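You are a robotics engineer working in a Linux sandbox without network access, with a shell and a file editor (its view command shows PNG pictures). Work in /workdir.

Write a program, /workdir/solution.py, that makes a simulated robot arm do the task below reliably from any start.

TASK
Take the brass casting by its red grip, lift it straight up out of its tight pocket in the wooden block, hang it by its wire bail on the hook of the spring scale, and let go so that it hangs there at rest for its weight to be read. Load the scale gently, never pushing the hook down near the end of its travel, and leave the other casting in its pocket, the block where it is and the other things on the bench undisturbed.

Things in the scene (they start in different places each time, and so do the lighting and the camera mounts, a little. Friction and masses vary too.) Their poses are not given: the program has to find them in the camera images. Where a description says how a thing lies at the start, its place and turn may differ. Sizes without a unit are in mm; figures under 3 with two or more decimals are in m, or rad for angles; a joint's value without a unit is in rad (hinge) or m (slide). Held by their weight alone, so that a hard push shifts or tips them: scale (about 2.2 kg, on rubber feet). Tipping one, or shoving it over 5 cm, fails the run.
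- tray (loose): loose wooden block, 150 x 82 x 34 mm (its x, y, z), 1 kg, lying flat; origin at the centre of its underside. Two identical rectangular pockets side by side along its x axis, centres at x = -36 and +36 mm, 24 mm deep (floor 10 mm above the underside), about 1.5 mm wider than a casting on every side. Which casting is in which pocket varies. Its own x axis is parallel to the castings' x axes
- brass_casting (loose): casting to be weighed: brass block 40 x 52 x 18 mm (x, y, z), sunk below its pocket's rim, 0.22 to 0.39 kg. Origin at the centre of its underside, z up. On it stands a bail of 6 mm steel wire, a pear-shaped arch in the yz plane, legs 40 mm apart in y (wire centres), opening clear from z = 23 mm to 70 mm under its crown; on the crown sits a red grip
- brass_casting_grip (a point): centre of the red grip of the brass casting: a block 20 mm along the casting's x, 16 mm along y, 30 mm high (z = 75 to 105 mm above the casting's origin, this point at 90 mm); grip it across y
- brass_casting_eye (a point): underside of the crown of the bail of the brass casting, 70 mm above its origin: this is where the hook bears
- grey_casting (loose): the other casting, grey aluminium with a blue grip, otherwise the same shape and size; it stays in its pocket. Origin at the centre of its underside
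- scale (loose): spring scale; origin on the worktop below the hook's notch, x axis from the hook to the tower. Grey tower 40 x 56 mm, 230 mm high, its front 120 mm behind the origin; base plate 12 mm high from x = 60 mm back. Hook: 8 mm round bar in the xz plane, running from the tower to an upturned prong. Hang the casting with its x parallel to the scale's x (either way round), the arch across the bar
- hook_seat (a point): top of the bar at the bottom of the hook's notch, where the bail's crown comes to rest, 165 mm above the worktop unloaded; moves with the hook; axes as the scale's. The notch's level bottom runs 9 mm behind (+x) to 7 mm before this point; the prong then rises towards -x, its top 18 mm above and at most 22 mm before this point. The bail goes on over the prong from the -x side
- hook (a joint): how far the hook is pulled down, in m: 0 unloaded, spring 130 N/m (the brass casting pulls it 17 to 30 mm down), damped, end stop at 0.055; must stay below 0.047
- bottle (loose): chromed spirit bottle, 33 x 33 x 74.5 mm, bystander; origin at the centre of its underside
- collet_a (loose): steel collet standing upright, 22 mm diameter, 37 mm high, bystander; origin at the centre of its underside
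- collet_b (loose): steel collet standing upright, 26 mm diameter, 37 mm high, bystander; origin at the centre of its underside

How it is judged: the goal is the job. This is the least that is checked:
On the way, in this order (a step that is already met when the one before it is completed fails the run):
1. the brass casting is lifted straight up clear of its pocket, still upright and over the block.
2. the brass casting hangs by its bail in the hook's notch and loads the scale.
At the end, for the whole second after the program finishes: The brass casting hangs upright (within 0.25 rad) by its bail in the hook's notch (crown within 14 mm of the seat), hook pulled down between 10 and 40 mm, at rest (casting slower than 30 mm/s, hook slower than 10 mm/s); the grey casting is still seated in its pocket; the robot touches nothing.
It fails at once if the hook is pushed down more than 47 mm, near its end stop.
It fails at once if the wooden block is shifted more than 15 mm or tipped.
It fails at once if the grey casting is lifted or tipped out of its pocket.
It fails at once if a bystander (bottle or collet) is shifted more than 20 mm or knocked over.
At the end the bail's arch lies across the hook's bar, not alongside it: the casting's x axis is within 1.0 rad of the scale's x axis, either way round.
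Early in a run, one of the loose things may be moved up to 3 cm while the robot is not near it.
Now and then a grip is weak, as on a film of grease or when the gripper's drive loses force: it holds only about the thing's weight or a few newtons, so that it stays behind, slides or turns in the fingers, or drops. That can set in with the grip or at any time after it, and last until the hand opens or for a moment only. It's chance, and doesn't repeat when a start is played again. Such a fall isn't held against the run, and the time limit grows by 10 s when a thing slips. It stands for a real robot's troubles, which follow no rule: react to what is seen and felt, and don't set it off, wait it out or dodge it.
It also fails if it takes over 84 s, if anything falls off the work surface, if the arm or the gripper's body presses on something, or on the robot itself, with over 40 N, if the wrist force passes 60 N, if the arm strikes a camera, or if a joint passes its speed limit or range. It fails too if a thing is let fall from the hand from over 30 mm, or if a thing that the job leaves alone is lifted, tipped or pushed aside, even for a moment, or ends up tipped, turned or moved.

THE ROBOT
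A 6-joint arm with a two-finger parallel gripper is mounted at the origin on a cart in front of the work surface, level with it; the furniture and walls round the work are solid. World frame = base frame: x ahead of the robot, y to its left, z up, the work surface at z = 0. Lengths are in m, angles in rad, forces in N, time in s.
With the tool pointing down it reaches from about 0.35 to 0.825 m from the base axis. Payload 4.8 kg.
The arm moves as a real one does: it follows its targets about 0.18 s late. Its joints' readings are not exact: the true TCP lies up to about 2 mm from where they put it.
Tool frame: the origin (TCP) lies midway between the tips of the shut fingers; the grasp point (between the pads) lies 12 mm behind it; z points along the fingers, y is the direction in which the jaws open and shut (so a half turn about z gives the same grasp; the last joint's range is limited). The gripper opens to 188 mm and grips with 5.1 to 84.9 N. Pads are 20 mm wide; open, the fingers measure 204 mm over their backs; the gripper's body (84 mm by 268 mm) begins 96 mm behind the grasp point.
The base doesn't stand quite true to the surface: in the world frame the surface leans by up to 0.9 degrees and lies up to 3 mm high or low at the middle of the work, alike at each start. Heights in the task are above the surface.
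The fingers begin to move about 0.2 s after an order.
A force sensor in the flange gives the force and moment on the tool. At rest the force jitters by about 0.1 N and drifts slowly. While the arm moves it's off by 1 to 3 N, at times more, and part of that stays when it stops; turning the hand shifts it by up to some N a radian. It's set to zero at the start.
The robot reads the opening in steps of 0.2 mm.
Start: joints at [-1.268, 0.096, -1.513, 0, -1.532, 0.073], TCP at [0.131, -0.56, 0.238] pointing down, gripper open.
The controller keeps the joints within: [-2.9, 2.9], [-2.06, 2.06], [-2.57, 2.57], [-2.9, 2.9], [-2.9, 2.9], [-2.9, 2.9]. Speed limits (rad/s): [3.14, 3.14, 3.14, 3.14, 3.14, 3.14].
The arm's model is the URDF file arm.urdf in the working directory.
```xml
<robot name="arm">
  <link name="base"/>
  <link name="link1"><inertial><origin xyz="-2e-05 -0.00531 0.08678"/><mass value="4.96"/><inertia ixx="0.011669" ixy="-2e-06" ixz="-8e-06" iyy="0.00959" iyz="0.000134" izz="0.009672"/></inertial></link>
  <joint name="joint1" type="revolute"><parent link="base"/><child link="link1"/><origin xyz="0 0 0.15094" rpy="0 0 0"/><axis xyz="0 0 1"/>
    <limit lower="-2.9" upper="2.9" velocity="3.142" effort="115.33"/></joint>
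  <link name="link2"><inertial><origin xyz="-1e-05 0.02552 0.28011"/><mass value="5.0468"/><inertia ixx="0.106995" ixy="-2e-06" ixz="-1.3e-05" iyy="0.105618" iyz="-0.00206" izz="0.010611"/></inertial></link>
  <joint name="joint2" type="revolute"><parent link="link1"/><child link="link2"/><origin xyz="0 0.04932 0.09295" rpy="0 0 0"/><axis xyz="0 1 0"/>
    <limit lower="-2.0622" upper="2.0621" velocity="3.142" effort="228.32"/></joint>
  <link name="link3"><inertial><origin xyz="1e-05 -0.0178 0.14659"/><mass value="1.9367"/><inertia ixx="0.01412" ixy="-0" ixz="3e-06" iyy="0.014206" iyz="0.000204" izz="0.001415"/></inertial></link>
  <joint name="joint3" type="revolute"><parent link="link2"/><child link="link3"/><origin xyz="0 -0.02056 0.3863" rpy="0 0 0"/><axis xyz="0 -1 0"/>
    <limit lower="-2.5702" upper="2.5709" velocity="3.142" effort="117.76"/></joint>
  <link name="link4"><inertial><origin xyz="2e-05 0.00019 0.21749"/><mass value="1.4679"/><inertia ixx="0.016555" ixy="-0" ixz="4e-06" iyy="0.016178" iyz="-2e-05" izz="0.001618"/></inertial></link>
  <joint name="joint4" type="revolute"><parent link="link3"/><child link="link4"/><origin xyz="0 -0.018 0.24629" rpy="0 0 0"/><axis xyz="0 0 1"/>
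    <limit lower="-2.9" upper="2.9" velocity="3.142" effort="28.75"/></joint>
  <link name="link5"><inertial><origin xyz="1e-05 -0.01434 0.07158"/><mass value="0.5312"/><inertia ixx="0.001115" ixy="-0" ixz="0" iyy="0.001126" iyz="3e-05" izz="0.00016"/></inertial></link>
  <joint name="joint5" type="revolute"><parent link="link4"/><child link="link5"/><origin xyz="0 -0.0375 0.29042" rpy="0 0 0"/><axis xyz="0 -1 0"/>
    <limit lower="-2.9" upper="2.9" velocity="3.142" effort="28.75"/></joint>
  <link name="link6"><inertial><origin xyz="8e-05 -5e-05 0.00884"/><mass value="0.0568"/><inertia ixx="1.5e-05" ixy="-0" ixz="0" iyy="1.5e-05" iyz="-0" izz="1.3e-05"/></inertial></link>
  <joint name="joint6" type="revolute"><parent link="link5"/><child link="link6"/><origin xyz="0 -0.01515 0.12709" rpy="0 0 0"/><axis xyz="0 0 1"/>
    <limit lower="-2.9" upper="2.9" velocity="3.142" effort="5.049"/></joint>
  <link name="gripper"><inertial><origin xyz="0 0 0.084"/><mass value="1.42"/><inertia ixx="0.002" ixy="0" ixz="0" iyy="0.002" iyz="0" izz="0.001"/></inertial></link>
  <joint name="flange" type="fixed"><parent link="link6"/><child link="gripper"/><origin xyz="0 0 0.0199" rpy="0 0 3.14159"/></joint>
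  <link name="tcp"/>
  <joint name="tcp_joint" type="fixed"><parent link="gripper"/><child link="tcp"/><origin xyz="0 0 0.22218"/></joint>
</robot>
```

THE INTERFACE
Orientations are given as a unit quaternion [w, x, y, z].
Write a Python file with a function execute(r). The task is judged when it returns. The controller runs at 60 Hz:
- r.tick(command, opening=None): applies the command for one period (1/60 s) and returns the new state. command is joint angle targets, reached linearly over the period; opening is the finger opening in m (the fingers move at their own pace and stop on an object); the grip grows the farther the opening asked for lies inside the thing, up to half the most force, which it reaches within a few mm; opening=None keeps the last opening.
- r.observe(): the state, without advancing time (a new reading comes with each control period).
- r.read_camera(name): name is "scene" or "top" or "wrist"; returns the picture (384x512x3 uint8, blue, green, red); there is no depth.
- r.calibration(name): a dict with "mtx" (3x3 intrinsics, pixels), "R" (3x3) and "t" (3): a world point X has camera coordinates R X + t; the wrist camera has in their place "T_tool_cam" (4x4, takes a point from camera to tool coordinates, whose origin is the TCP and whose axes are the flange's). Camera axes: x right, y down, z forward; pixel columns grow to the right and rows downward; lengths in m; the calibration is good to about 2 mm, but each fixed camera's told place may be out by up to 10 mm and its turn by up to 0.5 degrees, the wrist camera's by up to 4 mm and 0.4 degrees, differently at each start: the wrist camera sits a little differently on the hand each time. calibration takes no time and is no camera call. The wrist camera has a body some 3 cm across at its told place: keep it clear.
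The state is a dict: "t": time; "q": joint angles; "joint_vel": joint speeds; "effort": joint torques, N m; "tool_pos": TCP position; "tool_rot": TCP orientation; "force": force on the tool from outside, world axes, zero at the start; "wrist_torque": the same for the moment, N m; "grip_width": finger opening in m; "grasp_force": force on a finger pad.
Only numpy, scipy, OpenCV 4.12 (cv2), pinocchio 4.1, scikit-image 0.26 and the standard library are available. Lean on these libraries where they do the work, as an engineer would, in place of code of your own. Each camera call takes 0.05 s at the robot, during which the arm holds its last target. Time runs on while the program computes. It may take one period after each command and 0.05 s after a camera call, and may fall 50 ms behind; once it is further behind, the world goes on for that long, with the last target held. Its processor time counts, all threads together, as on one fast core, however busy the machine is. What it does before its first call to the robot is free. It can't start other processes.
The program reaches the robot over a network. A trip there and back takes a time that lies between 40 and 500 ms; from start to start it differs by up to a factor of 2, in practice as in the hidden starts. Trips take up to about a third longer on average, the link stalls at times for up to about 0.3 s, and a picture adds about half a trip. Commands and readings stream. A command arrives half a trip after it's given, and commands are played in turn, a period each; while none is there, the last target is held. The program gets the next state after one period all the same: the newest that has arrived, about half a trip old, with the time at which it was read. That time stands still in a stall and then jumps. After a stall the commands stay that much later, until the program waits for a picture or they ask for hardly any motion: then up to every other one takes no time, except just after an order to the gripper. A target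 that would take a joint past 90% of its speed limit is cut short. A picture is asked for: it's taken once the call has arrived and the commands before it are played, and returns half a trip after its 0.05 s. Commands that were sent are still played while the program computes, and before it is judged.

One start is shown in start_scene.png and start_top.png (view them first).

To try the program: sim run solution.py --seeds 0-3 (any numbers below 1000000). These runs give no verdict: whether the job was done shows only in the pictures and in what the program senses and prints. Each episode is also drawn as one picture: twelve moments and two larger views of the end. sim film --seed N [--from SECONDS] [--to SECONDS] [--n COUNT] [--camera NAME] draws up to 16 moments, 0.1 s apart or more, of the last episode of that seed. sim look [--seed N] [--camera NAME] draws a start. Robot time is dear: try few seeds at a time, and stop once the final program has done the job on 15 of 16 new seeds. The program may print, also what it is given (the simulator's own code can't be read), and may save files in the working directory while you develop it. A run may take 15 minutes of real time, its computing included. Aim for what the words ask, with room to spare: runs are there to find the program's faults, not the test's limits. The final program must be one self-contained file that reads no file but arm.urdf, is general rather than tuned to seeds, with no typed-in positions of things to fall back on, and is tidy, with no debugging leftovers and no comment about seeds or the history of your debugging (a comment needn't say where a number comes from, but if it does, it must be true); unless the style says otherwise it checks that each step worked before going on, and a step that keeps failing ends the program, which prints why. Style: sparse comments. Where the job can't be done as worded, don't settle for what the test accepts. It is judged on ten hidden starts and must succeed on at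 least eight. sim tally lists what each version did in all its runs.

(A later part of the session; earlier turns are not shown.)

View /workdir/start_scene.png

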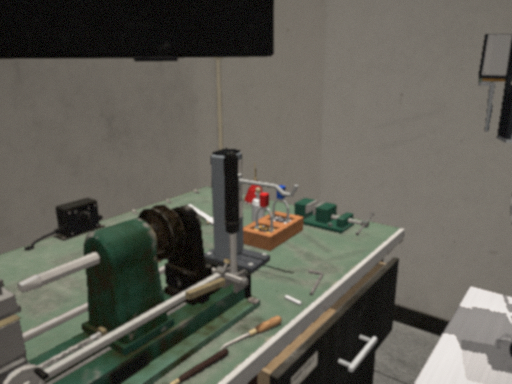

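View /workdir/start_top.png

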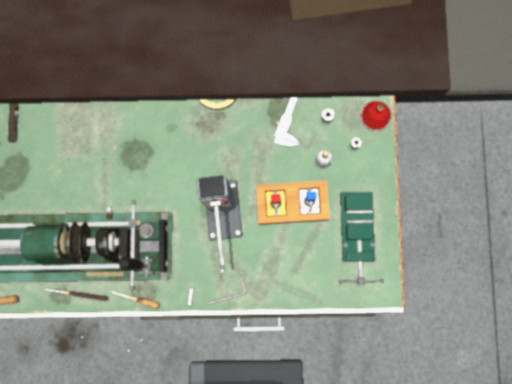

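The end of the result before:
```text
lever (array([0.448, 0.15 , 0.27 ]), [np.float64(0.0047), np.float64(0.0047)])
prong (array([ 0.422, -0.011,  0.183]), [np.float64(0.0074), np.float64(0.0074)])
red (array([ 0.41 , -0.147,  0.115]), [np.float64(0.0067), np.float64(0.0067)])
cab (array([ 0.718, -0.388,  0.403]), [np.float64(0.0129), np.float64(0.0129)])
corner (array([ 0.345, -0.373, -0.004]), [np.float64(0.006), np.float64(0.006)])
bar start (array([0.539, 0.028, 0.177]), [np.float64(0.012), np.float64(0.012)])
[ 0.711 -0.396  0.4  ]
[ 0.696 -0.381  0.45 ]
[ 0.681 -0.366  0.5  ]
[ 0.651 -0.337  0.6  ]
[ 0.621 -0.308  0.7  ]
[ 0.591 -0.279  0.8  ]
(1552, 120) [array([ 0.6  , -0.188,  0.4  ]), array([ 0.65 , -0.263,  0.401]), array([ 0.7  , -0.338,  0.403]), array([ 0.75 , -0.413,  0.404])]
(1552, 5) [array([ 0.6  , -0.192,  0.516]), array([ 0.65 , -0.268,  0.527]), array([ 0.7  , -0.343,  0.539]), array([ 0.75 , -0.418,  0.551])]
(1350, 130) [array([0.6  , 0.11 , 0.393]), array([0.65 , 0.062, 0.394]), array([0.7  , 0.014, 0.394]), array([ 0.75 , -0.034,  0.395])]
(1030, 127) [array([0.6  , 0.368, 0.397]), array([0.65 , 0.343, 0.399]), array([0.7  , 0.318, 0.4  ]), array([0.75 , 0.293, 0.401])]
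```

```bash
cd /workdir; cat > dev/p1.py <<'E'
import numpy as np, pickle, pinocchio as pin
from scipy.spatial.transform import Rotation as Rot
M=pin.buildModelFromUrdf('arm.urdf');D=M.createData();F=M.getFrameId('tcp')
def fk(q):
    pin.framesForwardKinematics(M,D,q);return D.oMf[F].homogeneous.copy()
def ik(T,q):
    q=q.copy()
    for _ in range(100):
        J=pin.computeFrameJacobian(M,D,q,F,pin.LOCAL);e=pin.log6(pin.SE3(np.linalg.inv(fk(q))@T)).vector
        if np.linalg.norm(e)<1e-6:return q
        d=np.linalg.solve(J.T@J+1e-6*np.eye(6),J.T@e);q+=d*min(1,.3/abs(d).max())
    raise RuntimeError
def pose(p,yaw,pitch=0,roll=0):
    T=np.eye(4);T[:3,:3]=Rot.from_euler('ZYX',[yaw,-pitch,np.pi+roll]).as_matrix();T[:3,3]=p;return T
def execute(r):
    q=r.observe()['q'].copy();out={'cal':{n:r.calibration(n) for n in('top','scene','wrist')},'top':r.read_camera('top'),'scene':r.read_camera('scene'),'v':[]}
    def go(T,op=None):
        nonlocal q
        g=ik(T,q);n=int(60*max(.8,abs(g-q).max()*1.3))
        for s in np.linspace(0,1,n):r.tick(q+(g-q)*(10*s**3-15*s**4+6*s**5),op)
        q=g
        for i in range(30):r.tick(q)
        im=r.read_camera('wrist');s=r.tick(q);out['v'].append((im,s,q));print(s['t'],np.round(s['q']-q,4),np.round(s['tool_pos']-T[:3,3],4),np.round(s['force'],2),np.round(fk(s['q'])[:3,3]-s['tool_pos'],4),s['grip_width'])
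    go(pose([.3,-.4,.3],-.9),.05)
    go(pose([.45,-.15,.28],0))
    go(pose([.42,-.15,.14],.33))
    go(pose([.45,-.15,.28],0),0)
    go(pose([.45,-.02,.25],0),.1)
    go(pose([.44,-.02,.25],-1.2))
    go(pose([.44,-.06,.25],-1.57,.5))
    go(pose([.44,-.05,.27],0,.7))
    go(pose([.5,-.15,.3],0,1.1))
    go(pose([.5,-.15,.4],0,1.3))
    pickle.dump(out,open('dev/p1.pkl','wb'))
E
python3 - <<'E'
import sys;sys.path.insert(0,'dev')
from p1 import *
q=np.array([-1.268,0.096,-1.513,0,-1.532,0.073])
for a in [([.3,-.4,.3],-.9),([.45,-.15,.28],0),([.42,-.15,.14],.33),([.45,-.02,.25],0),([.44,-.02,.25],-1.2),([.44,-.06,.25],-1.57,.5),([.44,-.05,.27],0,.7),([.5,-.15,.3],0,1.1),([.5,-.15,.4],0,1.3)]:
    T=pose(*a);q=ik(T,q);fk(q);print(q.round(2),T[:3,2].round(2),D.oMi[5].translation.round(2),D.oMi[4].translation.round(2))
E
```

```text
[-0.84 -0.1  -1.59 -0.   -1.65  0.06] [-0. -0. -1.] [ 0.31 -0.39  0.67] [ 0.15 -0.15  0.65]
[-0.23 -0.17 -1.69  0.   -1.62 -0.23] [ 0. -0. -1.] [ 0.45 -0.14  0.65] [ 0.18 -0.03  0.64]
[-0.25 -0.21 -1.99  0.   -1.36 -0.58] [ 0. -0. -1.] [ 0.42 -0.14  0.51] [ 0.16 -0.03  0.57]
[ 0.05 -0.23 -1.8  -0.   -1.57  0.05] [ 0. -0. -1.] [ 0.45 -0.    0.62] [0.16 0.02 0.62]
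[ 0.05 -0.26 -1.82  0.   -1.57  1.25] [-0. -0. -1.] [ 0.44 -0.    0.62] [0.15 0.02 0.62]
[ 0.34 -0.21 -1.92 -0.47 -1.61  1.93] [ 0.   -0.48 -0.88] [0.43 0.13 0.57] [0.15 0.06 0.59]
[-0.04 -0.99 -2.38  0.03 -1.06 -0.05] [ 0.64 -0.   -0.76] [ 0.2  -0.03  0.55] [-0.08  0.01  0.5 ]
[-0.6  -0.94 -2.45  0.79 -0.79 -0.92] [ 0.89 -0.   -0.45] [ 0.18 -0.14  0.48] [-0.05  0.05  0.49]
[-0.72 -1.02 -2.41  1.02 -0.85 -1.06] [ 0.96 -0.   -0.27] [ 0.15 -0.14  0.51] [-0.06  0.07  0.49]
```

```bash
cd /workdir; sed -i 's/go(pose(\[.44,-.06,.25\],-1.57,.5))/go(pose([.45,-.06,.22],-1.57,-.4))/' dev/p1.py; sim run dev/p1.py --seeds 0; python3 -c "
import pickle,cv2,numpy as np
o=pickle.load(open('dev/p1.pkl','rb'));ims=[v[0] for v in o['v']]+[o['top'],o['scene']]
cv2.imwrite('m.png',np.vstack([np.hstack(ims[k:k+3]) for k in (0,3,6,9)]))"
```

View /workdir/m.png

```text
seed 0: ran (22.44 s)
  peaks (forces smoothed over 0.04 s; joint_speed as a share of its limit): {'wrist_N': 5.47, 'joint_speed': 0.46}
  printed:
    2.6333 [-0.      0.0003  0.0002  0.0003 -0.0004 -0.0005] [ 0.      0.0001 -0.    ] [-3.98  0.03 -0.27] [ 0. -0.  0.] 0.049932000000000004
    4.45 [-0.0005  0.0001  0.     -0.0009  0.0008  0.0001] [ 0.0002 -0.0006  0.    ] [-9.01 -4.64 -0.48] [-0.  0.  0.] 0.049932000000000004
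    6.2667 [-0.0001 -0.0001  0.0001  0.0002 -0.0004 -0.    ] [-0.0001  0.0001  0.0001] [-9.68 -7.29 -0.29] [-0. -0. -0.] 0.049932000000000004
    8.0667 [ 0.0001 -0.0001 -0.0003  0.0002  0.0001  0.0005] [-0.      0.0001 -0.0001] [-8.95 -4.5  -0.36] [ 0.  0. -0.] 0.000456
    9.9167 [-0.0003  0.0001  0.0001  0.0002  0.0002  0.0002] [ 0.0001 -0.      0.    ] [-9.01 -5.   -0.15] [-0.  0.  0.] 0.100092
    12.4833 [ 0.0005 -0.      0.      0.      0.0001  0.0001] [0.0001 0.0002 0.    ] [-0.87  0.3  -0.13] [0. 0. 0.] 0.100092
    14.25 [-0.0006 -0.0003 -0.0003 -0.0007  0.0003  0.    ] [-0.0001 -0.0005 -0.0001] [ 1.13 -0.58  3.08] [ 0. -0.  0.] 0.100092
    16.9 [ 0.0016 -0.0004  0.0001  0.0008 -0.0005 -0.0012] [-0.      0.001   0.0001] [-6.54 -4.36 -4.87] [ 0. -0.  0.] 0.100092
    19.0333 [-0.0024 -0.0001  0.     -0.0007  0.0001  0.    ] [-0.0004 -0.0014 -0.    ] [-4.44 -5.08 -6.73] [-0. -0. -0.] 0.100092
    20.8417 [-0.0001  0.0001 -0.0002 -0.      0.0001  0.    ] [-0.     -0.0001 -0.0002] [-2.4  -4.8  -6.93] [0. 0. 0.] 0.100092
seed 0 drawn, picture: /workdir/pics/film_2_0.png
1 run
```

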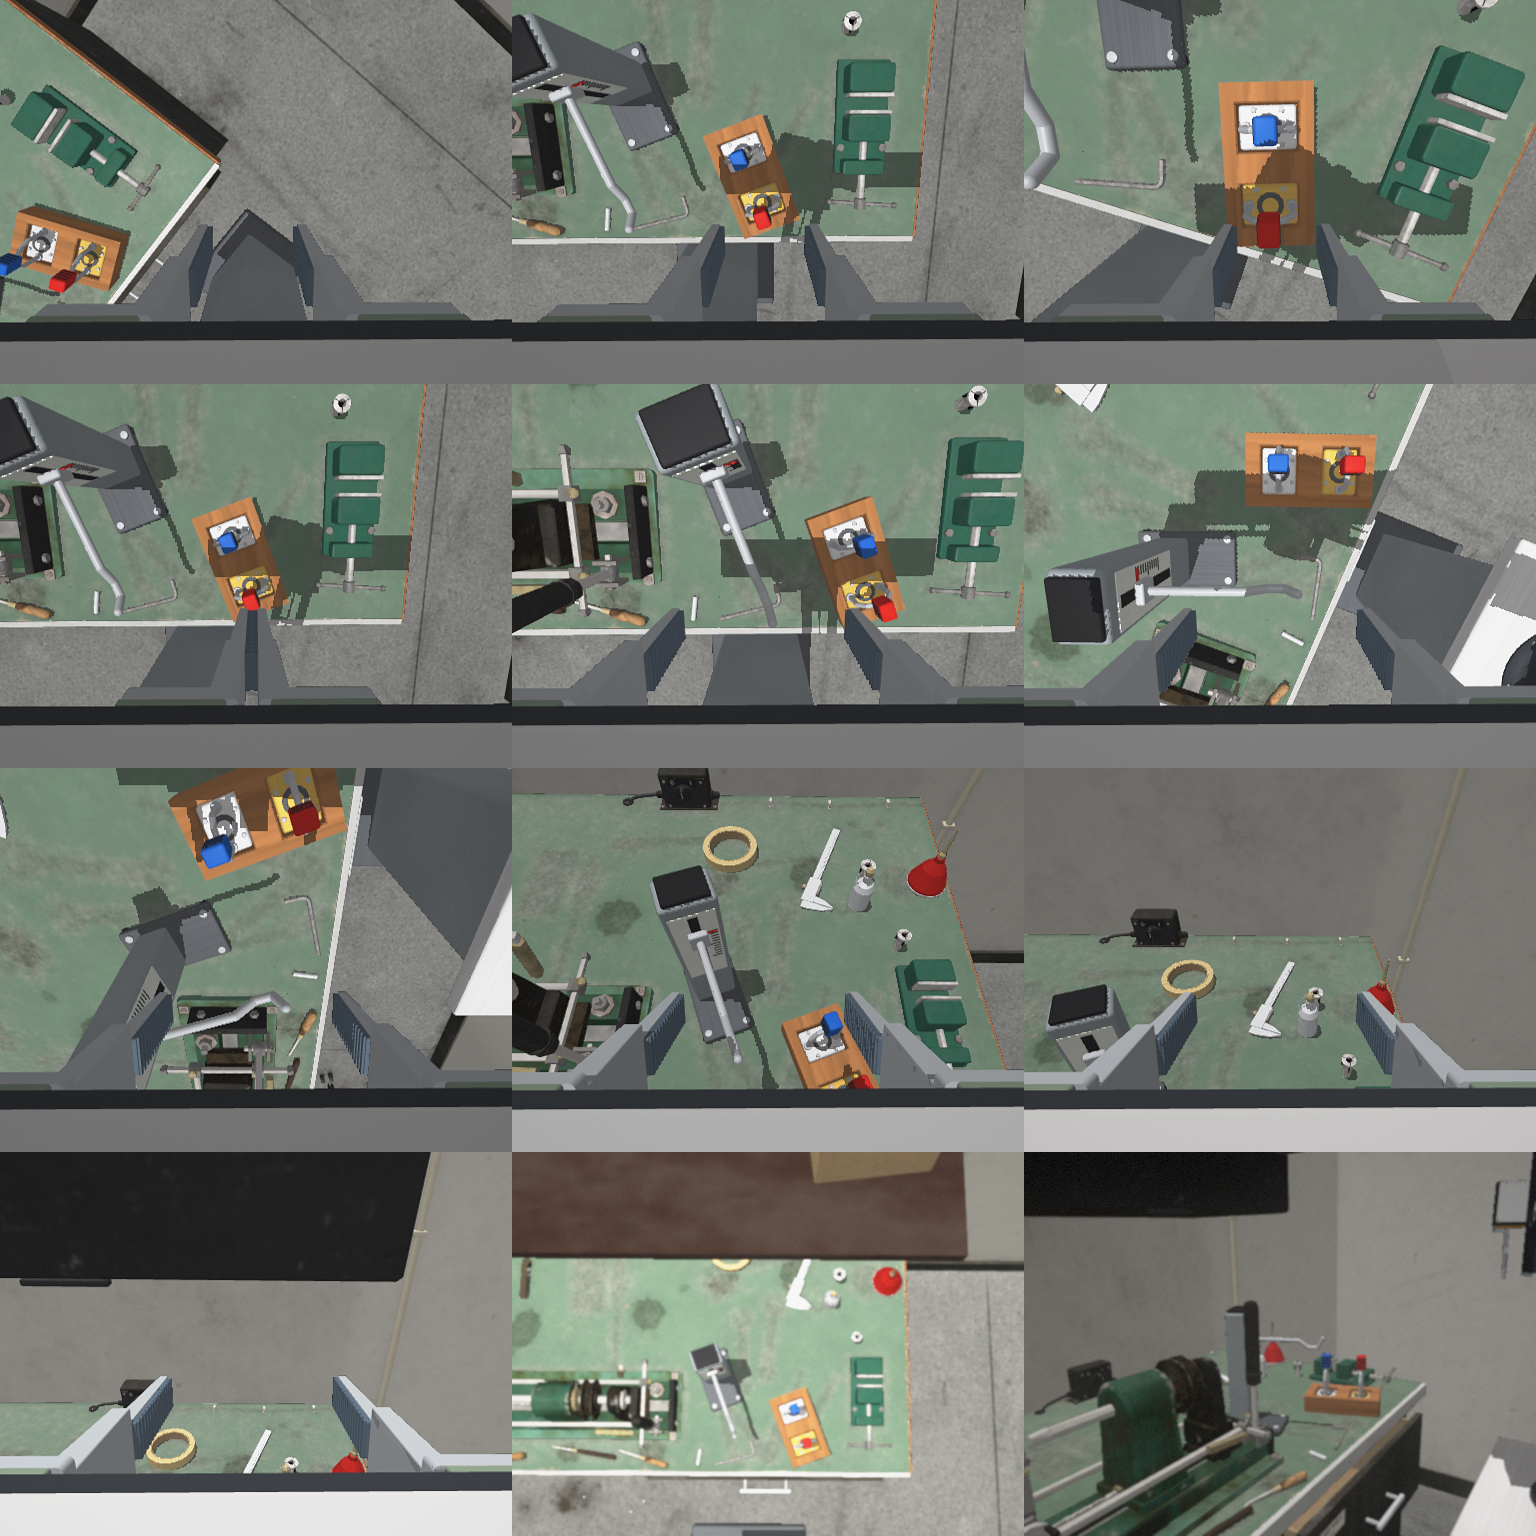

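```bash
cd /workdir; python3 -c "
import pickle,cv2,numpy as np
o=pickle.load(open('dev/p1.pkl','rb'));ims=[v[0] for v in o['v']]
def c(i,x,y,w=256,h=256,f=3):return cv2.resize(ims[i][y:y+h,x:x+w],None,fx=f,fy=f,interpolation=cv2.INTER_CUBIC)
cv2.imwrite('m.png',np.vstack([np.hstack([c(1,0,0),c(4,100,0)]),np.hstack([c(6,80,80),c(2,120,40)])]))"
```

View /workdir/m.png

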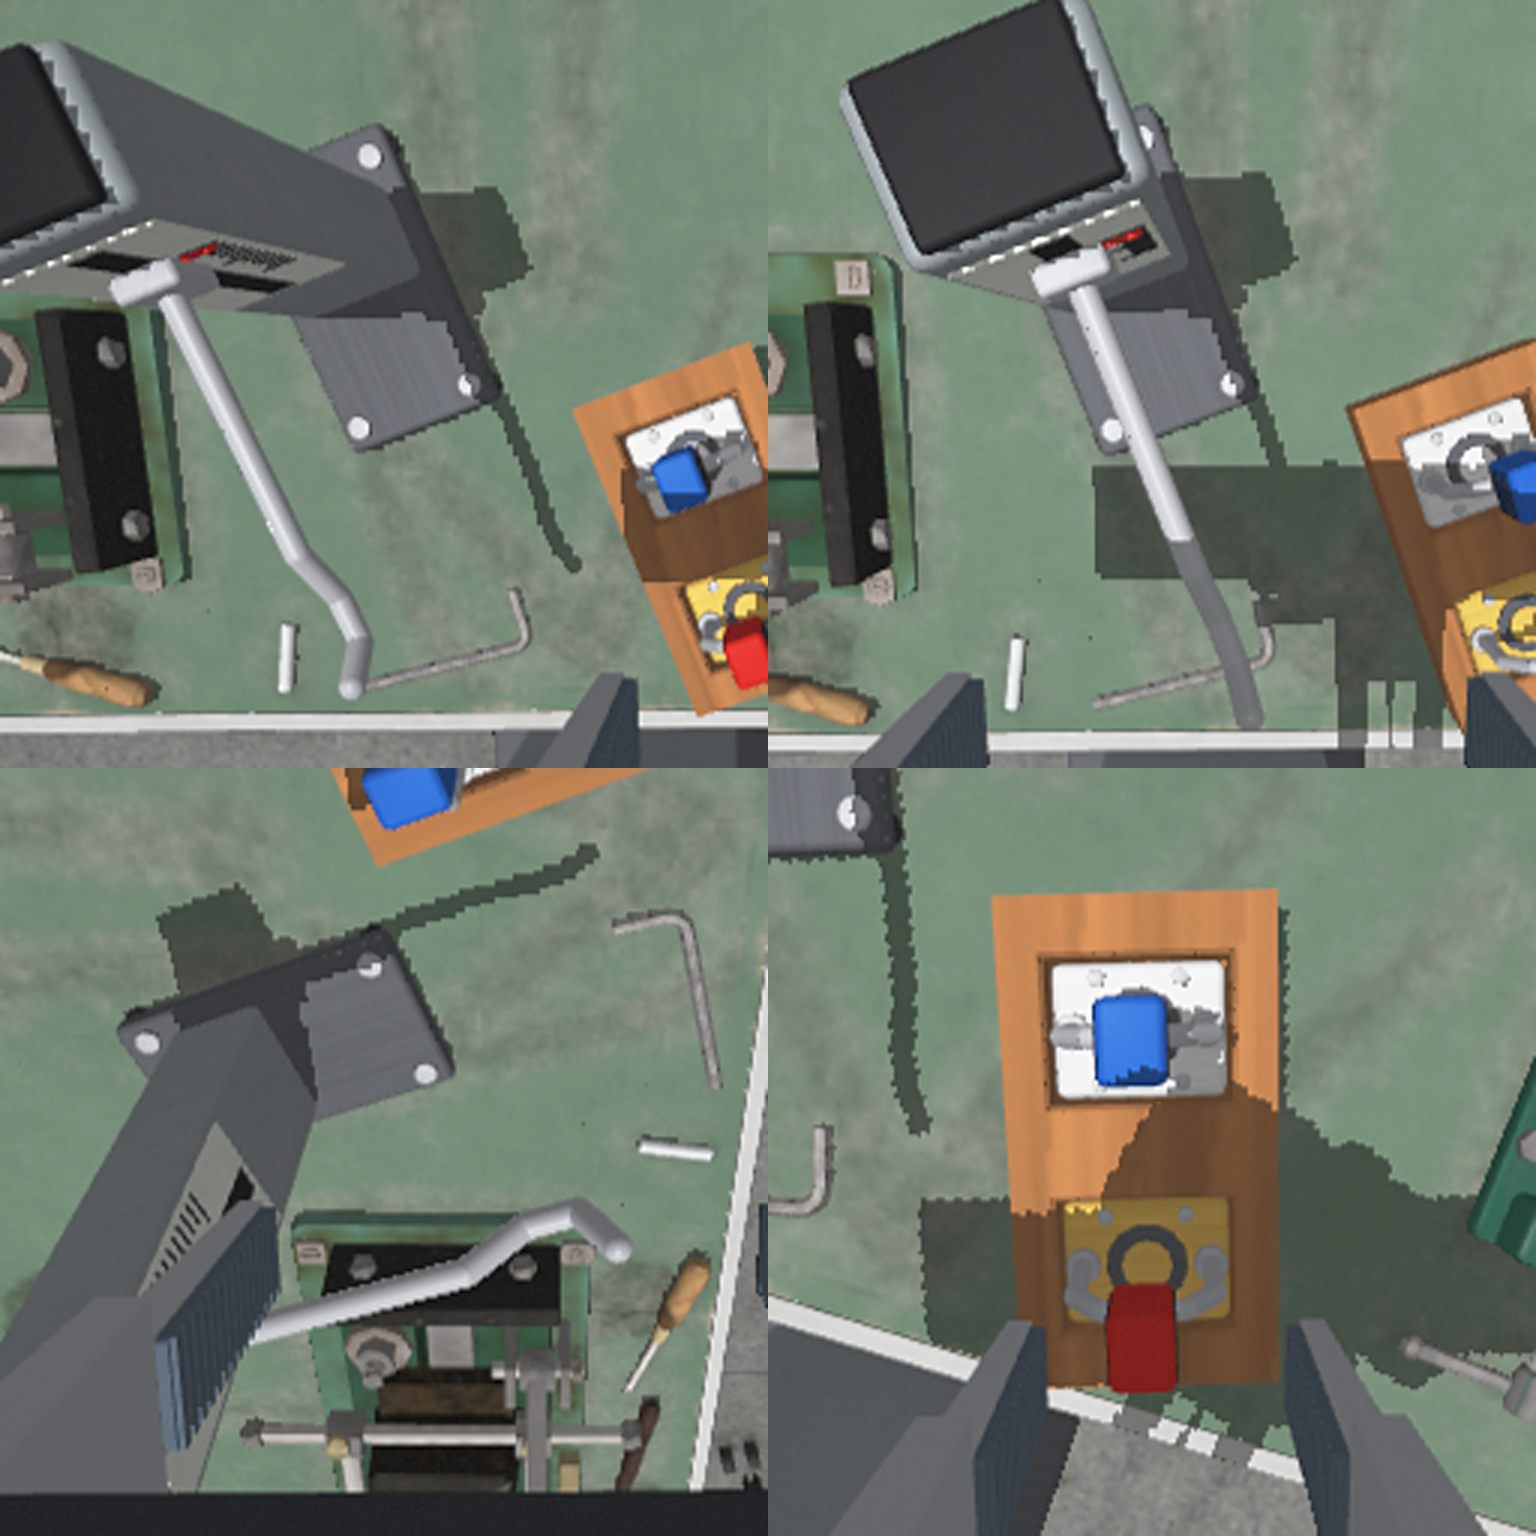

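```bash
cd /workdir; python3 -c "
import pickle,cv2,numpy as np
o=pickle.load(open('dev/p1.pkl','rb'));ims=[v[0] for v in o['v']]
def c(i,x,y,w=256,h=256,f=3):return cv2.resize(ims[i][y:y+h,x:x+w],None,fx=f,fy=f,interpolation=cv2.INTER_CUBIC)
cv2.imwrite('m.png',np.vstack([np.hstack([c(5,0,100),c(7,0,70)]),np.hstack([c(4,0,60),c(6,100,100)])]))"
```

View /workdir/m.png

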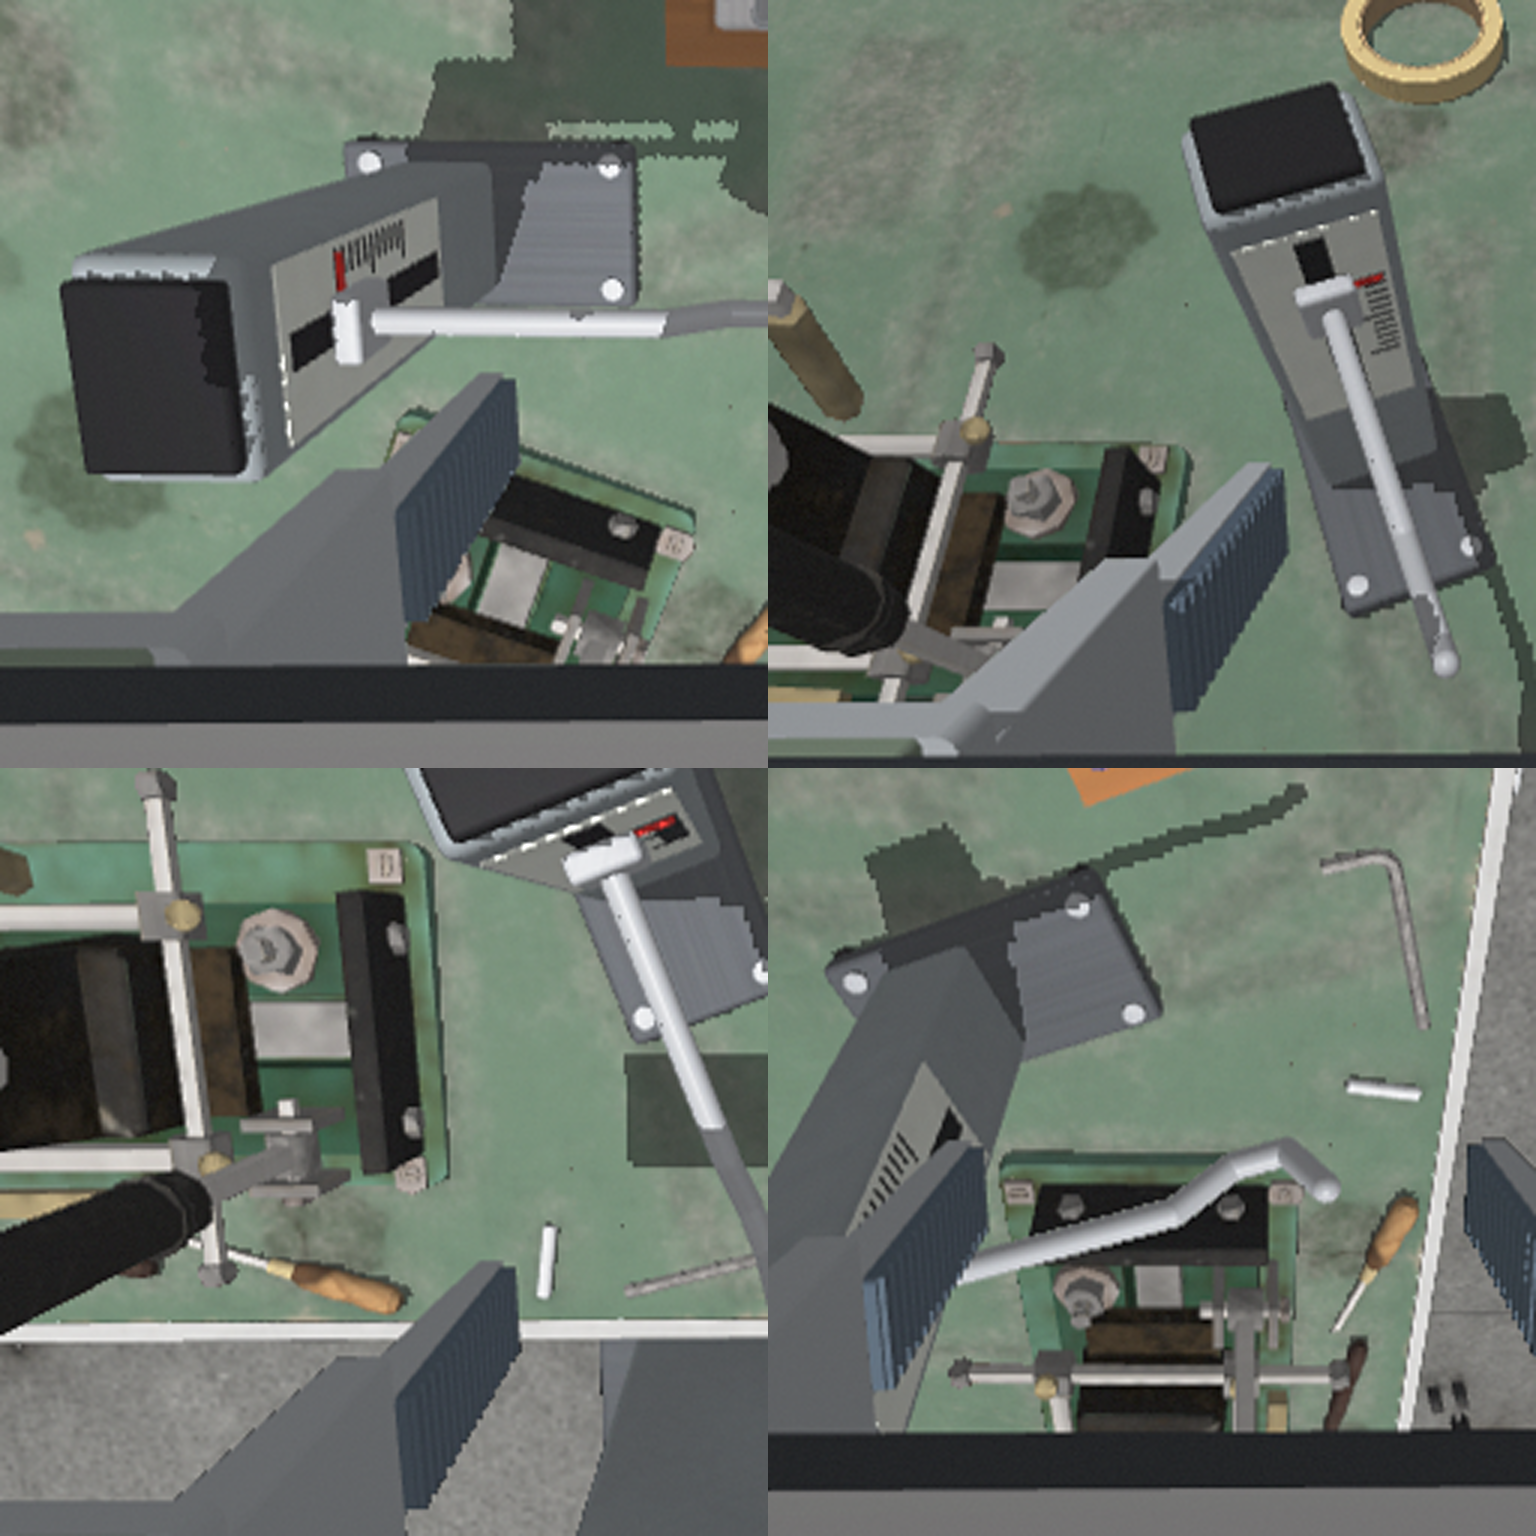

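```bash
cd /workdir; cat > dev/tri2.py <<'E'
import numpy as np,pickle,sys
sys.path.insert(0,'dev')
from p1 import fk
from scipy.optimize import least_squares
from scipy.spatial.transform import Rotation as Rot
np.set_printoptions(precision=1,suppress=True)
o=pickle.load(open('dev/p1.pkl','rb'));K=o['cal']['wrist']['mtx'];Tc=o['cal']['wrist']['T_tool_cam']
def P(v,ox,oy,x,y):return (v,np.array([ox+(x%768+.5)/3-.5,oy+(y%768+.5)/3-.5]))
a=lambda x,y:P(1,0,0,x,y);b=lambda x,y:P(4,100,0,x,y);c=lambda x,y:P(6,80,80,x,y);d=lambda x,y:P(5,0,100,x,y);e=lambda x,y:P(7,0,70,x,y)
pts=dict(tip=[a(351,687),c(617,1250),b(1249,715),e(1445,661)],D=[a(357,640),c(577,1213)],C=[a(340,603),c(525,1228)],B=[a(298,557),c(468,1275)],
A=[a(165,297),b(1080,290),d(374,320),e(1333,315)],
sFL=[a(358,428),c(425,1074),b(1112,430),d(612,289),e(1357,585)],sFR=[a(469,385),c(370,965),b(1232,385),d(609,167),e(1471,546)],sBR=[a(369,155),c(147,1043),d(369,162)],
cFL=[b(921,255),d(246,474),e(1216,214)],cFR=[b(1126,176),d(229,280),e(1367,172),a(108,202)],cBL=[b(846,82),d(86,474),e(1188,120)],cBR=[d(60,281),e(1334,82),a(35,42)],
pFL=[a(355,453),c(455,1078),d(637,305),e(1348,616)],pFR=[a(500,392),c(383,930),d(634,145)],pBR=[a(380,124),c(118,1030),d(343,143)])
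Ts=[fk(v[1]['q']) for v in o['v']]
def cam(v,x):
    T=np.eye(4);T[:3,:3]=Rot.from_rotvec(x[3:6]).as_matrix();T[:3,3]=x[:3];return Ts[v]@Tc@T
def res(x):
    r=[x[:3]/.003,x[3:6]/.005]
    for i,obs in enumerate(pts.values()):
        X=x[6+3*i:9+3*i]
        for v,u in obs:
            T=cam(v,x);p=K@T[:3,:3].T@(X-T[:3,3]);r.append((p[:2]/p[2]-u)/.7)
    return np.concatenate(r)
s=least_squares(res,np.r_[np.zeros(6),np.tile([.5,0,.1],len(pts))]);x=s.x
print(x[:6]*1e3,np.std(s.fun)*.7);X=dict(zip(pts,x[6:].reshape(-1,3)))
dv=X['A']-X['tip'];yaw=np.arctan2(dv[1],dv[0]);print(yaw);R=Rot.from_euler('z',yaw).as_matrix()
seat=X['C']*7/16+X['D']*9/16+[0,0,.004];print(seat*1e3)
for k,v in X.items():print(k,(R.T@(v-seat)+[0,0,.165])*1e3)
def tri(rs):
    A=sum(np.eye(3)-np.outer(d,d) for o,d in rs);b=sum((np.eye(3)-np.outer(d,d))@o for o,d in rs)
    p=np.linalg.solve(A,b);return p*1e3,[round(np.linalg.norm(np.cross(p-o,d)),4) for o,d in rs]
def wr(v,u):
    T=cam(v,x);d=T[:3,:3]@np.linalg.inv(K)@[*u,1];return T[:3,3],d/np.linalg.norm(d)
def fr(n,u):
    c=o['cal'][n];d=c['R'].T@np.linalg.inv(c['mtx'])@[*u,1];return -c['R'].T@c['t'],d/np.linalg.norm(d)
print('tv',tri([wr(9,(402,127)),fr('scene',(264,60))]))
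print('logo',tri([wr(9,(110,130)),fr('scene',(168,60))]))
E
python3 dev/tri2.py
```

```text
[-1.1 -4.3  1.2  0.2  2.4  5.9] 0.44272118979844755
0.35445331762594917
[440.5 -19.3 170.7]
tip [-16.2  -0.4 179. ]
D [ -6.    1.3 159.2]
C [  7.8  -1.6 163.3]
B [ 25.4  -0.3 173.2]
A [105.9  -0.4 174.1]
sFL [64.9 28.5 15.3]
sFR [ 64.6 -25.   13.8]
sBR [165.9 -25.5  14.4]
cFL [118.6  21.9 224.3]
cFR [117.9 -23.6 223.8]
cBL [152.9  21.2 227.7]
cBR [153.9 -24.1 224.5]
pFL [54.8 36.8 11.2]
pFR [ 56.4 -33.3   3.7]
pBR [177.5 -33.1   8.8]
tv (array([ 687.7, -315.1,  406.7]), [np.float64(0.0049), np.float64(0.0049)])
logo (array([692.1,   8.7, 406. ]), [np.float64(0.0027), np.float64(0.0027)])
```

```bash
cd /workdir; mkdir -p dev/looks; for s in $(seq 0 23); do for c in top wrist; do f=$(sim look --seed $s --camera $c | awk '{print $2}'); mv $f dev/looks/${c}_$s.png; done; done; python3 -c "
import cv2,numpy as np
ims=[cv2.imread(f'dev/looks/top_{i}.png')[80:340,100:420] for i in range(24)]
cv2.imwrite('m.png',np.vstack([np.hstack(ims[k:k+6]) for k in (0,6,12,18)]))
ims=[cv2.resize(cv2.imread(f'dev/looks/wrist_{i}.png')[205:305,15:125],None,fx=3,fy=3,interpolation=0) for i in range(12)]
cv2.imwrite('m2.png',np.vstack([np.hstack(ims[k:k+4]) for k in (0,4,8)]))
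import pickle
o=pickle.load(open('dev/p1.pkl','rb'));V=[v[0] for v in o['v']]
def f(n,im,x,y):
    b,g,r=im[y-1:y+2,x-1:x+2].reshape(-1,3).mean(0);print(n,int(r),int(g),int(b),'rg %.2f gb %.2f br %.2f grn %.3f'%((r-g)/(r+g),(g-b)/(g+b),(b-r)/(b+r),(2*g-r-b)/(2*g+r+b)))
for n,i,x,y in [('red sh',2,245,230),('red',4,373,225),('wood',2,245,90),('woodsh',2,275,160),('brass sh',2,245,187),('brass',4,340,205),('blue',2,240,130),('green',2,300,40),('greensh',2,330,190),('cap',4,170,40),('plate',1,130,120),('tower',1,100,70),('bar',4,222,130),('barsh',4,245,205),('pad',4,155,260),('pad2',4,357,265),('finger',4,120,280),('floor',4,450,280),('stain',1,145,20)]:f(n,V[i],x,y)
for n,x,y in [('cap',192,205),('green',250,170),('wood',287,276),('red',294,291),('blue',283,258),('plate',212,240),('bar',215,266),('shelf',200,50)]:f('top '+n,o['top'],x,y)
"
```

View /workdir/m.png

View /workdir/m2.png

```text
red sh 130 32 30 rg 0.60 gb 0.03 br -0.62 grn -0.421
red 234 52 45 rg 0.63 gb 0.08 br -0.68 grn -0.454
wood 196 134 85 rg 0.19 gb 0.22 br -0.39 grn -0.023
woodsh 113 79 52 rg 0.18 gb 0.20 br -0.36 grn -0.024
brass sh 134 109 58 rg 0.10 gb 0.31 br -0.40 grn 0.065
brass 239 210 103 rg 0.06 gb 0.34 br -0.39 grn 0.102
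blue 63 128 229 rg -0.34 gb -0.28 br 0.57 grn -0.066
green 124 144 125 rg -0.07 gb 0.07 br 0.00 grn 0.072
greensh 68 80 69 rg -0.08 gb 0.07 br 0.01 grn 0.077
cap 62 61 64 rg 0.00 gb -0.02 br 0.01 grn -0.011
plate 109 113 117 rg -0.02 gb -0.02 br 0.04 grn -0.002
tower 81 85 87 rg -0.02 gb -0.01 br 0.04 grn 0.003
bar 145 147 151 rg -0.01 gb -0.01 br 0.02 grn -0.003
barsh 111 113 114 rg -0.01 gb -0.00 br 0.01 grn 0.005
pad 55 63 72 rg -0.07 gb -0.06 br 0.13 grn -0.003
pad2 56 65 72 rg -0.07 gb -0.05 br 0.13 grn 0.006
finger 99 101 104 rg -0.01 gb -0.01 br 0.02 grn -0.001
floor 120 120 117 rg -0.00 gb 0.01 br -0.01 grn 0.006
stain 122 133 119 rg -0.04 gb 0.06 br -0.01 grn 0.048
top cap 81 80 81 rg 0.01 gb -0.00 br -0.00 grn -0.006
top green 158 184 156 rg -0.08 gb 0.08 br -0.01 grn 0.080
top wood 236 172 106 rg 0.16 gb 0.24 br -0.38 grn 0.005
top red 247 81 72 rg 0.51 gb 0.06 br -0.55 grn -0.326
top blue 75 157 244 rg -0.35 gb -0.22 br 0.53 grn -0.009
top plate 147 151 154 rg -0.01 gb -0.01 br 0.02 grn 0.000
top bar 213 216 213 rg -0.01 gb 0.01 br 0.00 grn 0.008
top shelf 91 74 65 rg 0.10 gb 0.07 br -0.17 grn -0.023
```

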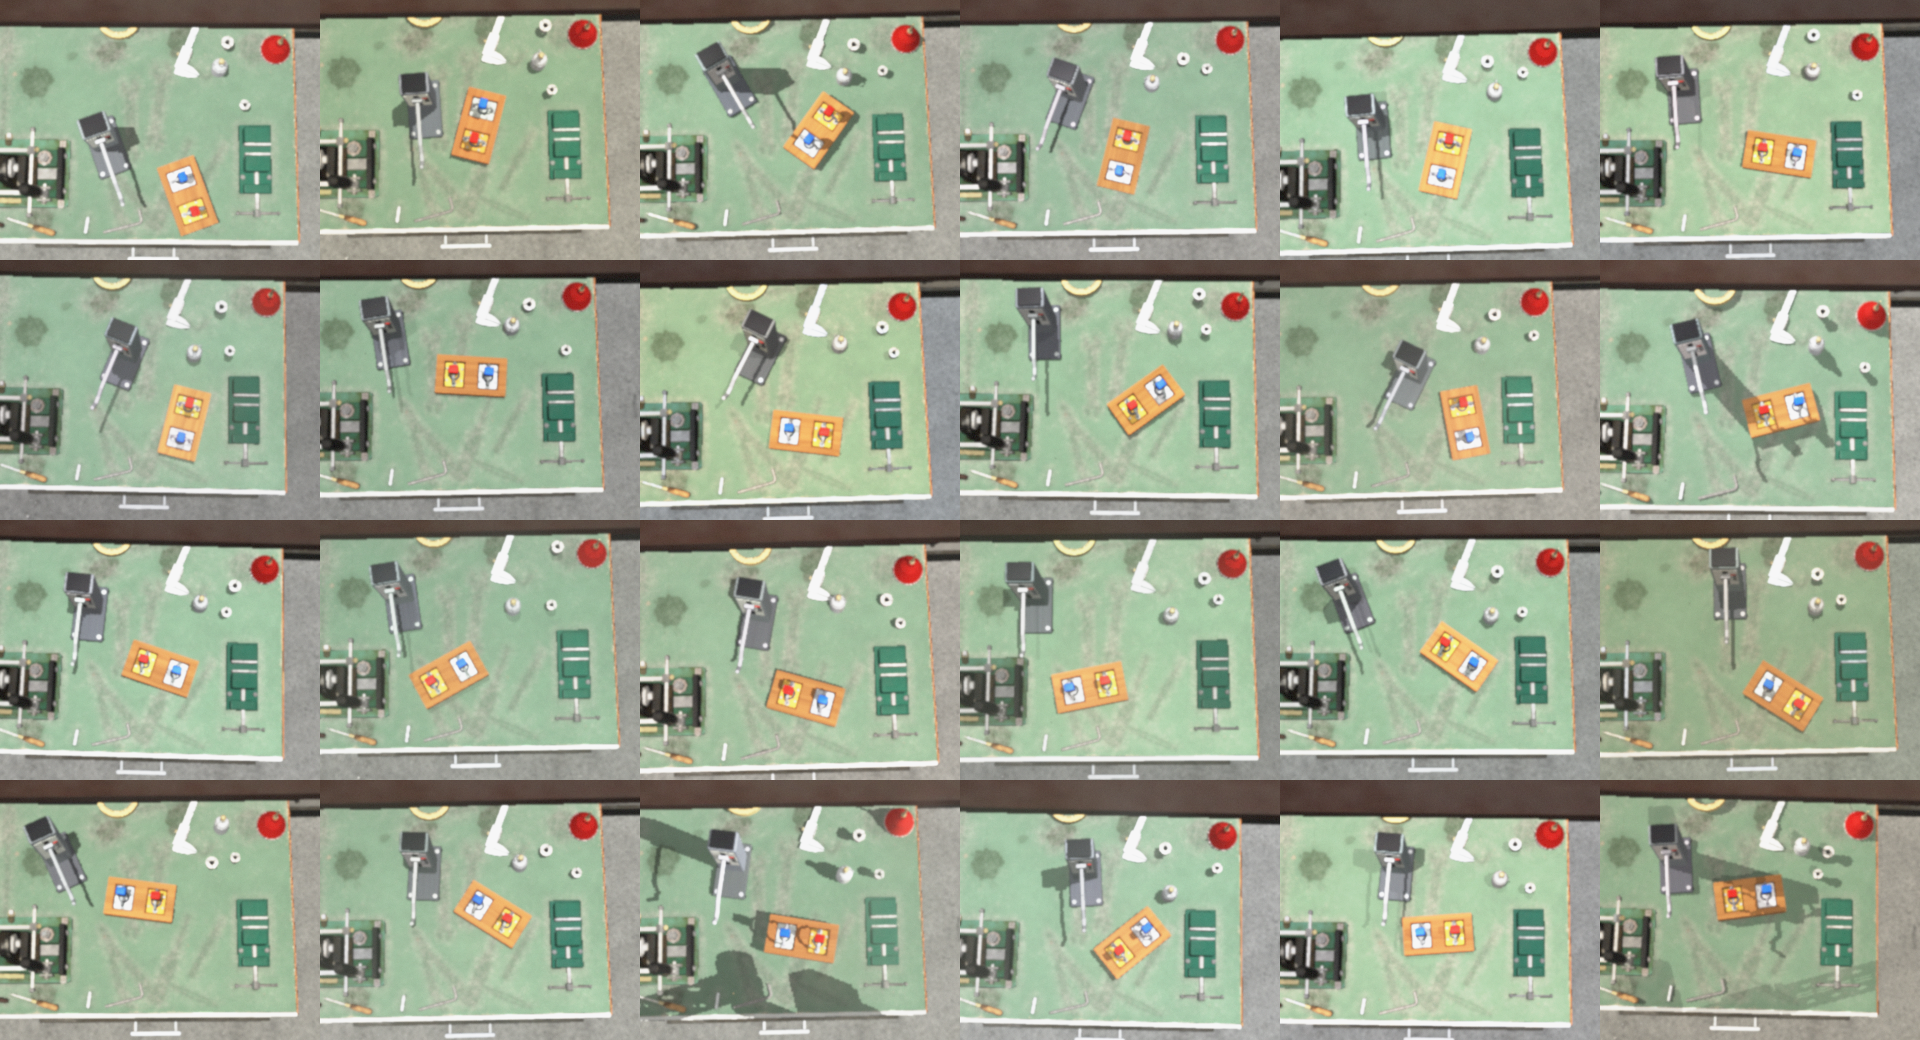

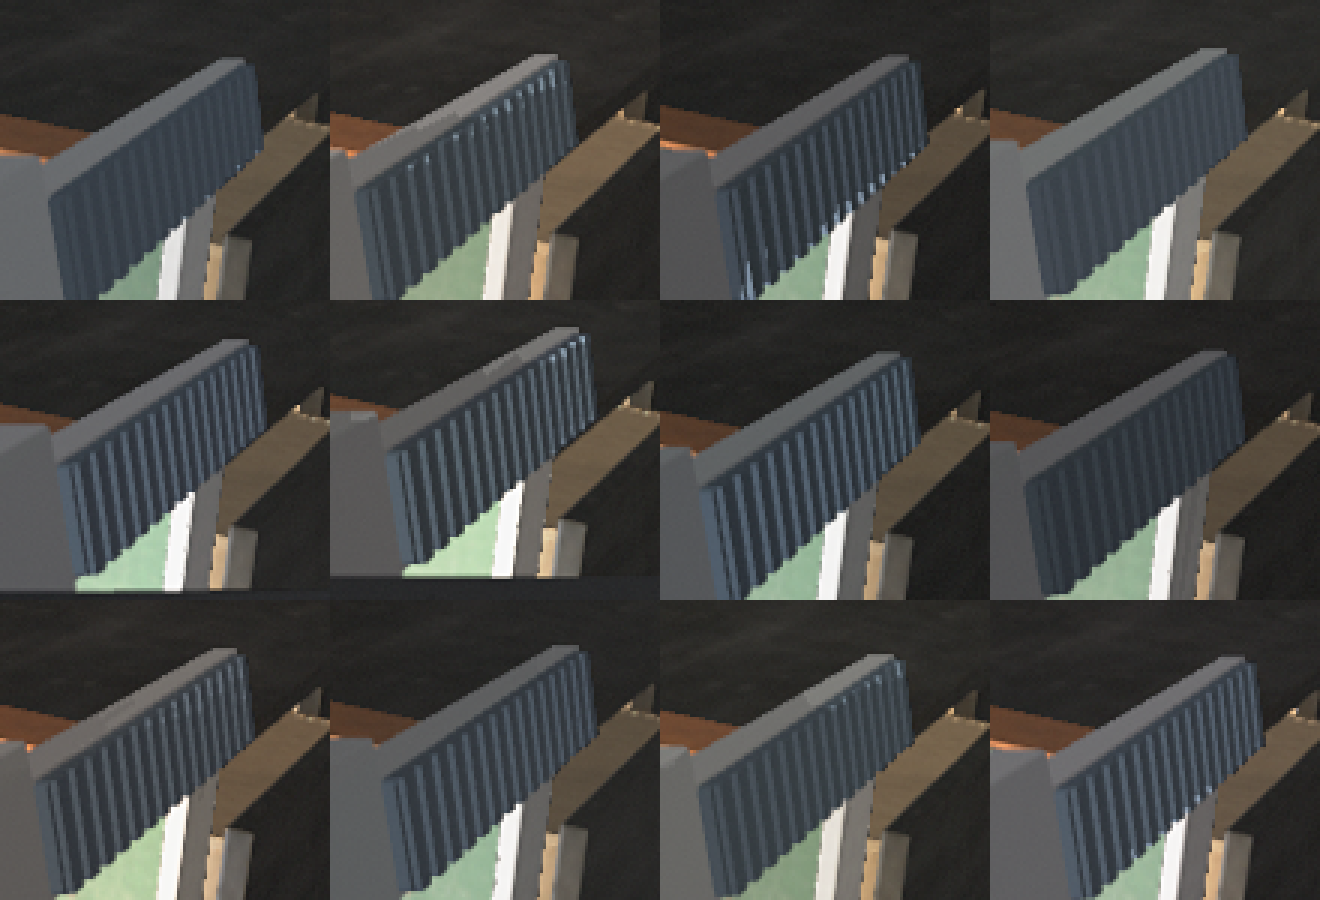

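```bash
cd /workdir; python3 - <<'E'
s=open('dev/p1.py').read()
i=s.index("    go(pose([.3,-.4")
s=s[:i].replace("out['v'].append((im,s,q))","out['v'].append((im,s,q,r.read_camera('scene') if sc else None))").replace("op=None):","op=None,sc=False):").replace("'v':[]}","'v':[]};out['w0']=(r.read_camera('wrist'),r.observe())")+'''    go(pose([.42,-.15,.3],0),.188)
    go(pose([.45,-.1,.27],-1.5))
    go(pose([.45,-.05,.27],1.4))
    go(pose([.38,.06,.33],0),.1)
    go(pose([.42,.12,.33],1.2,.2))
    go(pose([.40,-.25,.58],0,1.2))
    go(pose([.28,.2,.33],0),.05)
    go(pose([.28,.2,.2],-1.08),sc=True)
    go(pose([.28,.2,.2],.49),sc=True)
    pickle.dump(out,open('dev/p2.pkl','wb'))
'''
open('dev/p2.py','w').write(s)
import sys;sys.path.insert(0,'dev')
from p1 import *
q=np.array([-1.268,0.096,-1.513,0,-1.532,0.073])
for a in [([.42,-.15,.3],0),([.45,-.1,.27],-1.5),([.45,-.05,.27],1.4),([.38,.06,.33],0),([.42,.12,.33],1.2,.2),([.4,-.25,.58],0,1.2),([.28,.2,.33],0),([.28,.2,.2],-1.08),([.28,.2,.2],.49)]:
    T=pose(*a);q=ik(T,q);fk(q);print(q.round(2),D.oMi[5].translation.round(2),D.oMi[4].translation.round(2))
E
```

```text
[-0.25 -0.24 -1.71 -0.   -1.66 -0.25] [ 0.42 -0.14  0.67] [ 0.15 -0.03  0.64]
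[-0.13 -0.2  -1.74 -0.   -1.6   1.37] [ 0.45 -0.08  0.64] [ 0.17 -0.01  0.63]
[-0.02 -0.22 -1.76 -0.   -1.61 -1.42] [ 0.45 -0.03  0.64] [0.16 0.01 0.63]
[ 0.27 -0.39 -1.77  0.   -1.75  0.27] [0.38 0.07 0.7 ] [0.09 0.04 0.65]
[ 0.23 -0.36 -1.75  0.16 -1.63 -0.95] [0.39 0.07 0.69] [0.1  0.04 0.65]
[-1.3  -0.71 -1.86  1.12 -1.5  -1.08] [ 0.06 -0.24  0.73] [0.   0.03 0.64]
[ 0.74 -0.49 -1.85 -0.   -1.79  0.74] [0.27 0.21 0.7 ] [0.04 0.05 0.64]
[ 0.74 -0.53 -2.12 -0.   -1.56  1.82] [0.27 0.21 0.57] [0.03 0.04 0.57]
[ 0.74 -0.53 -2.12 -0.   -1.56  0.25] [0.27 0.21 0.57] [0.03 0.04 0.57]
```

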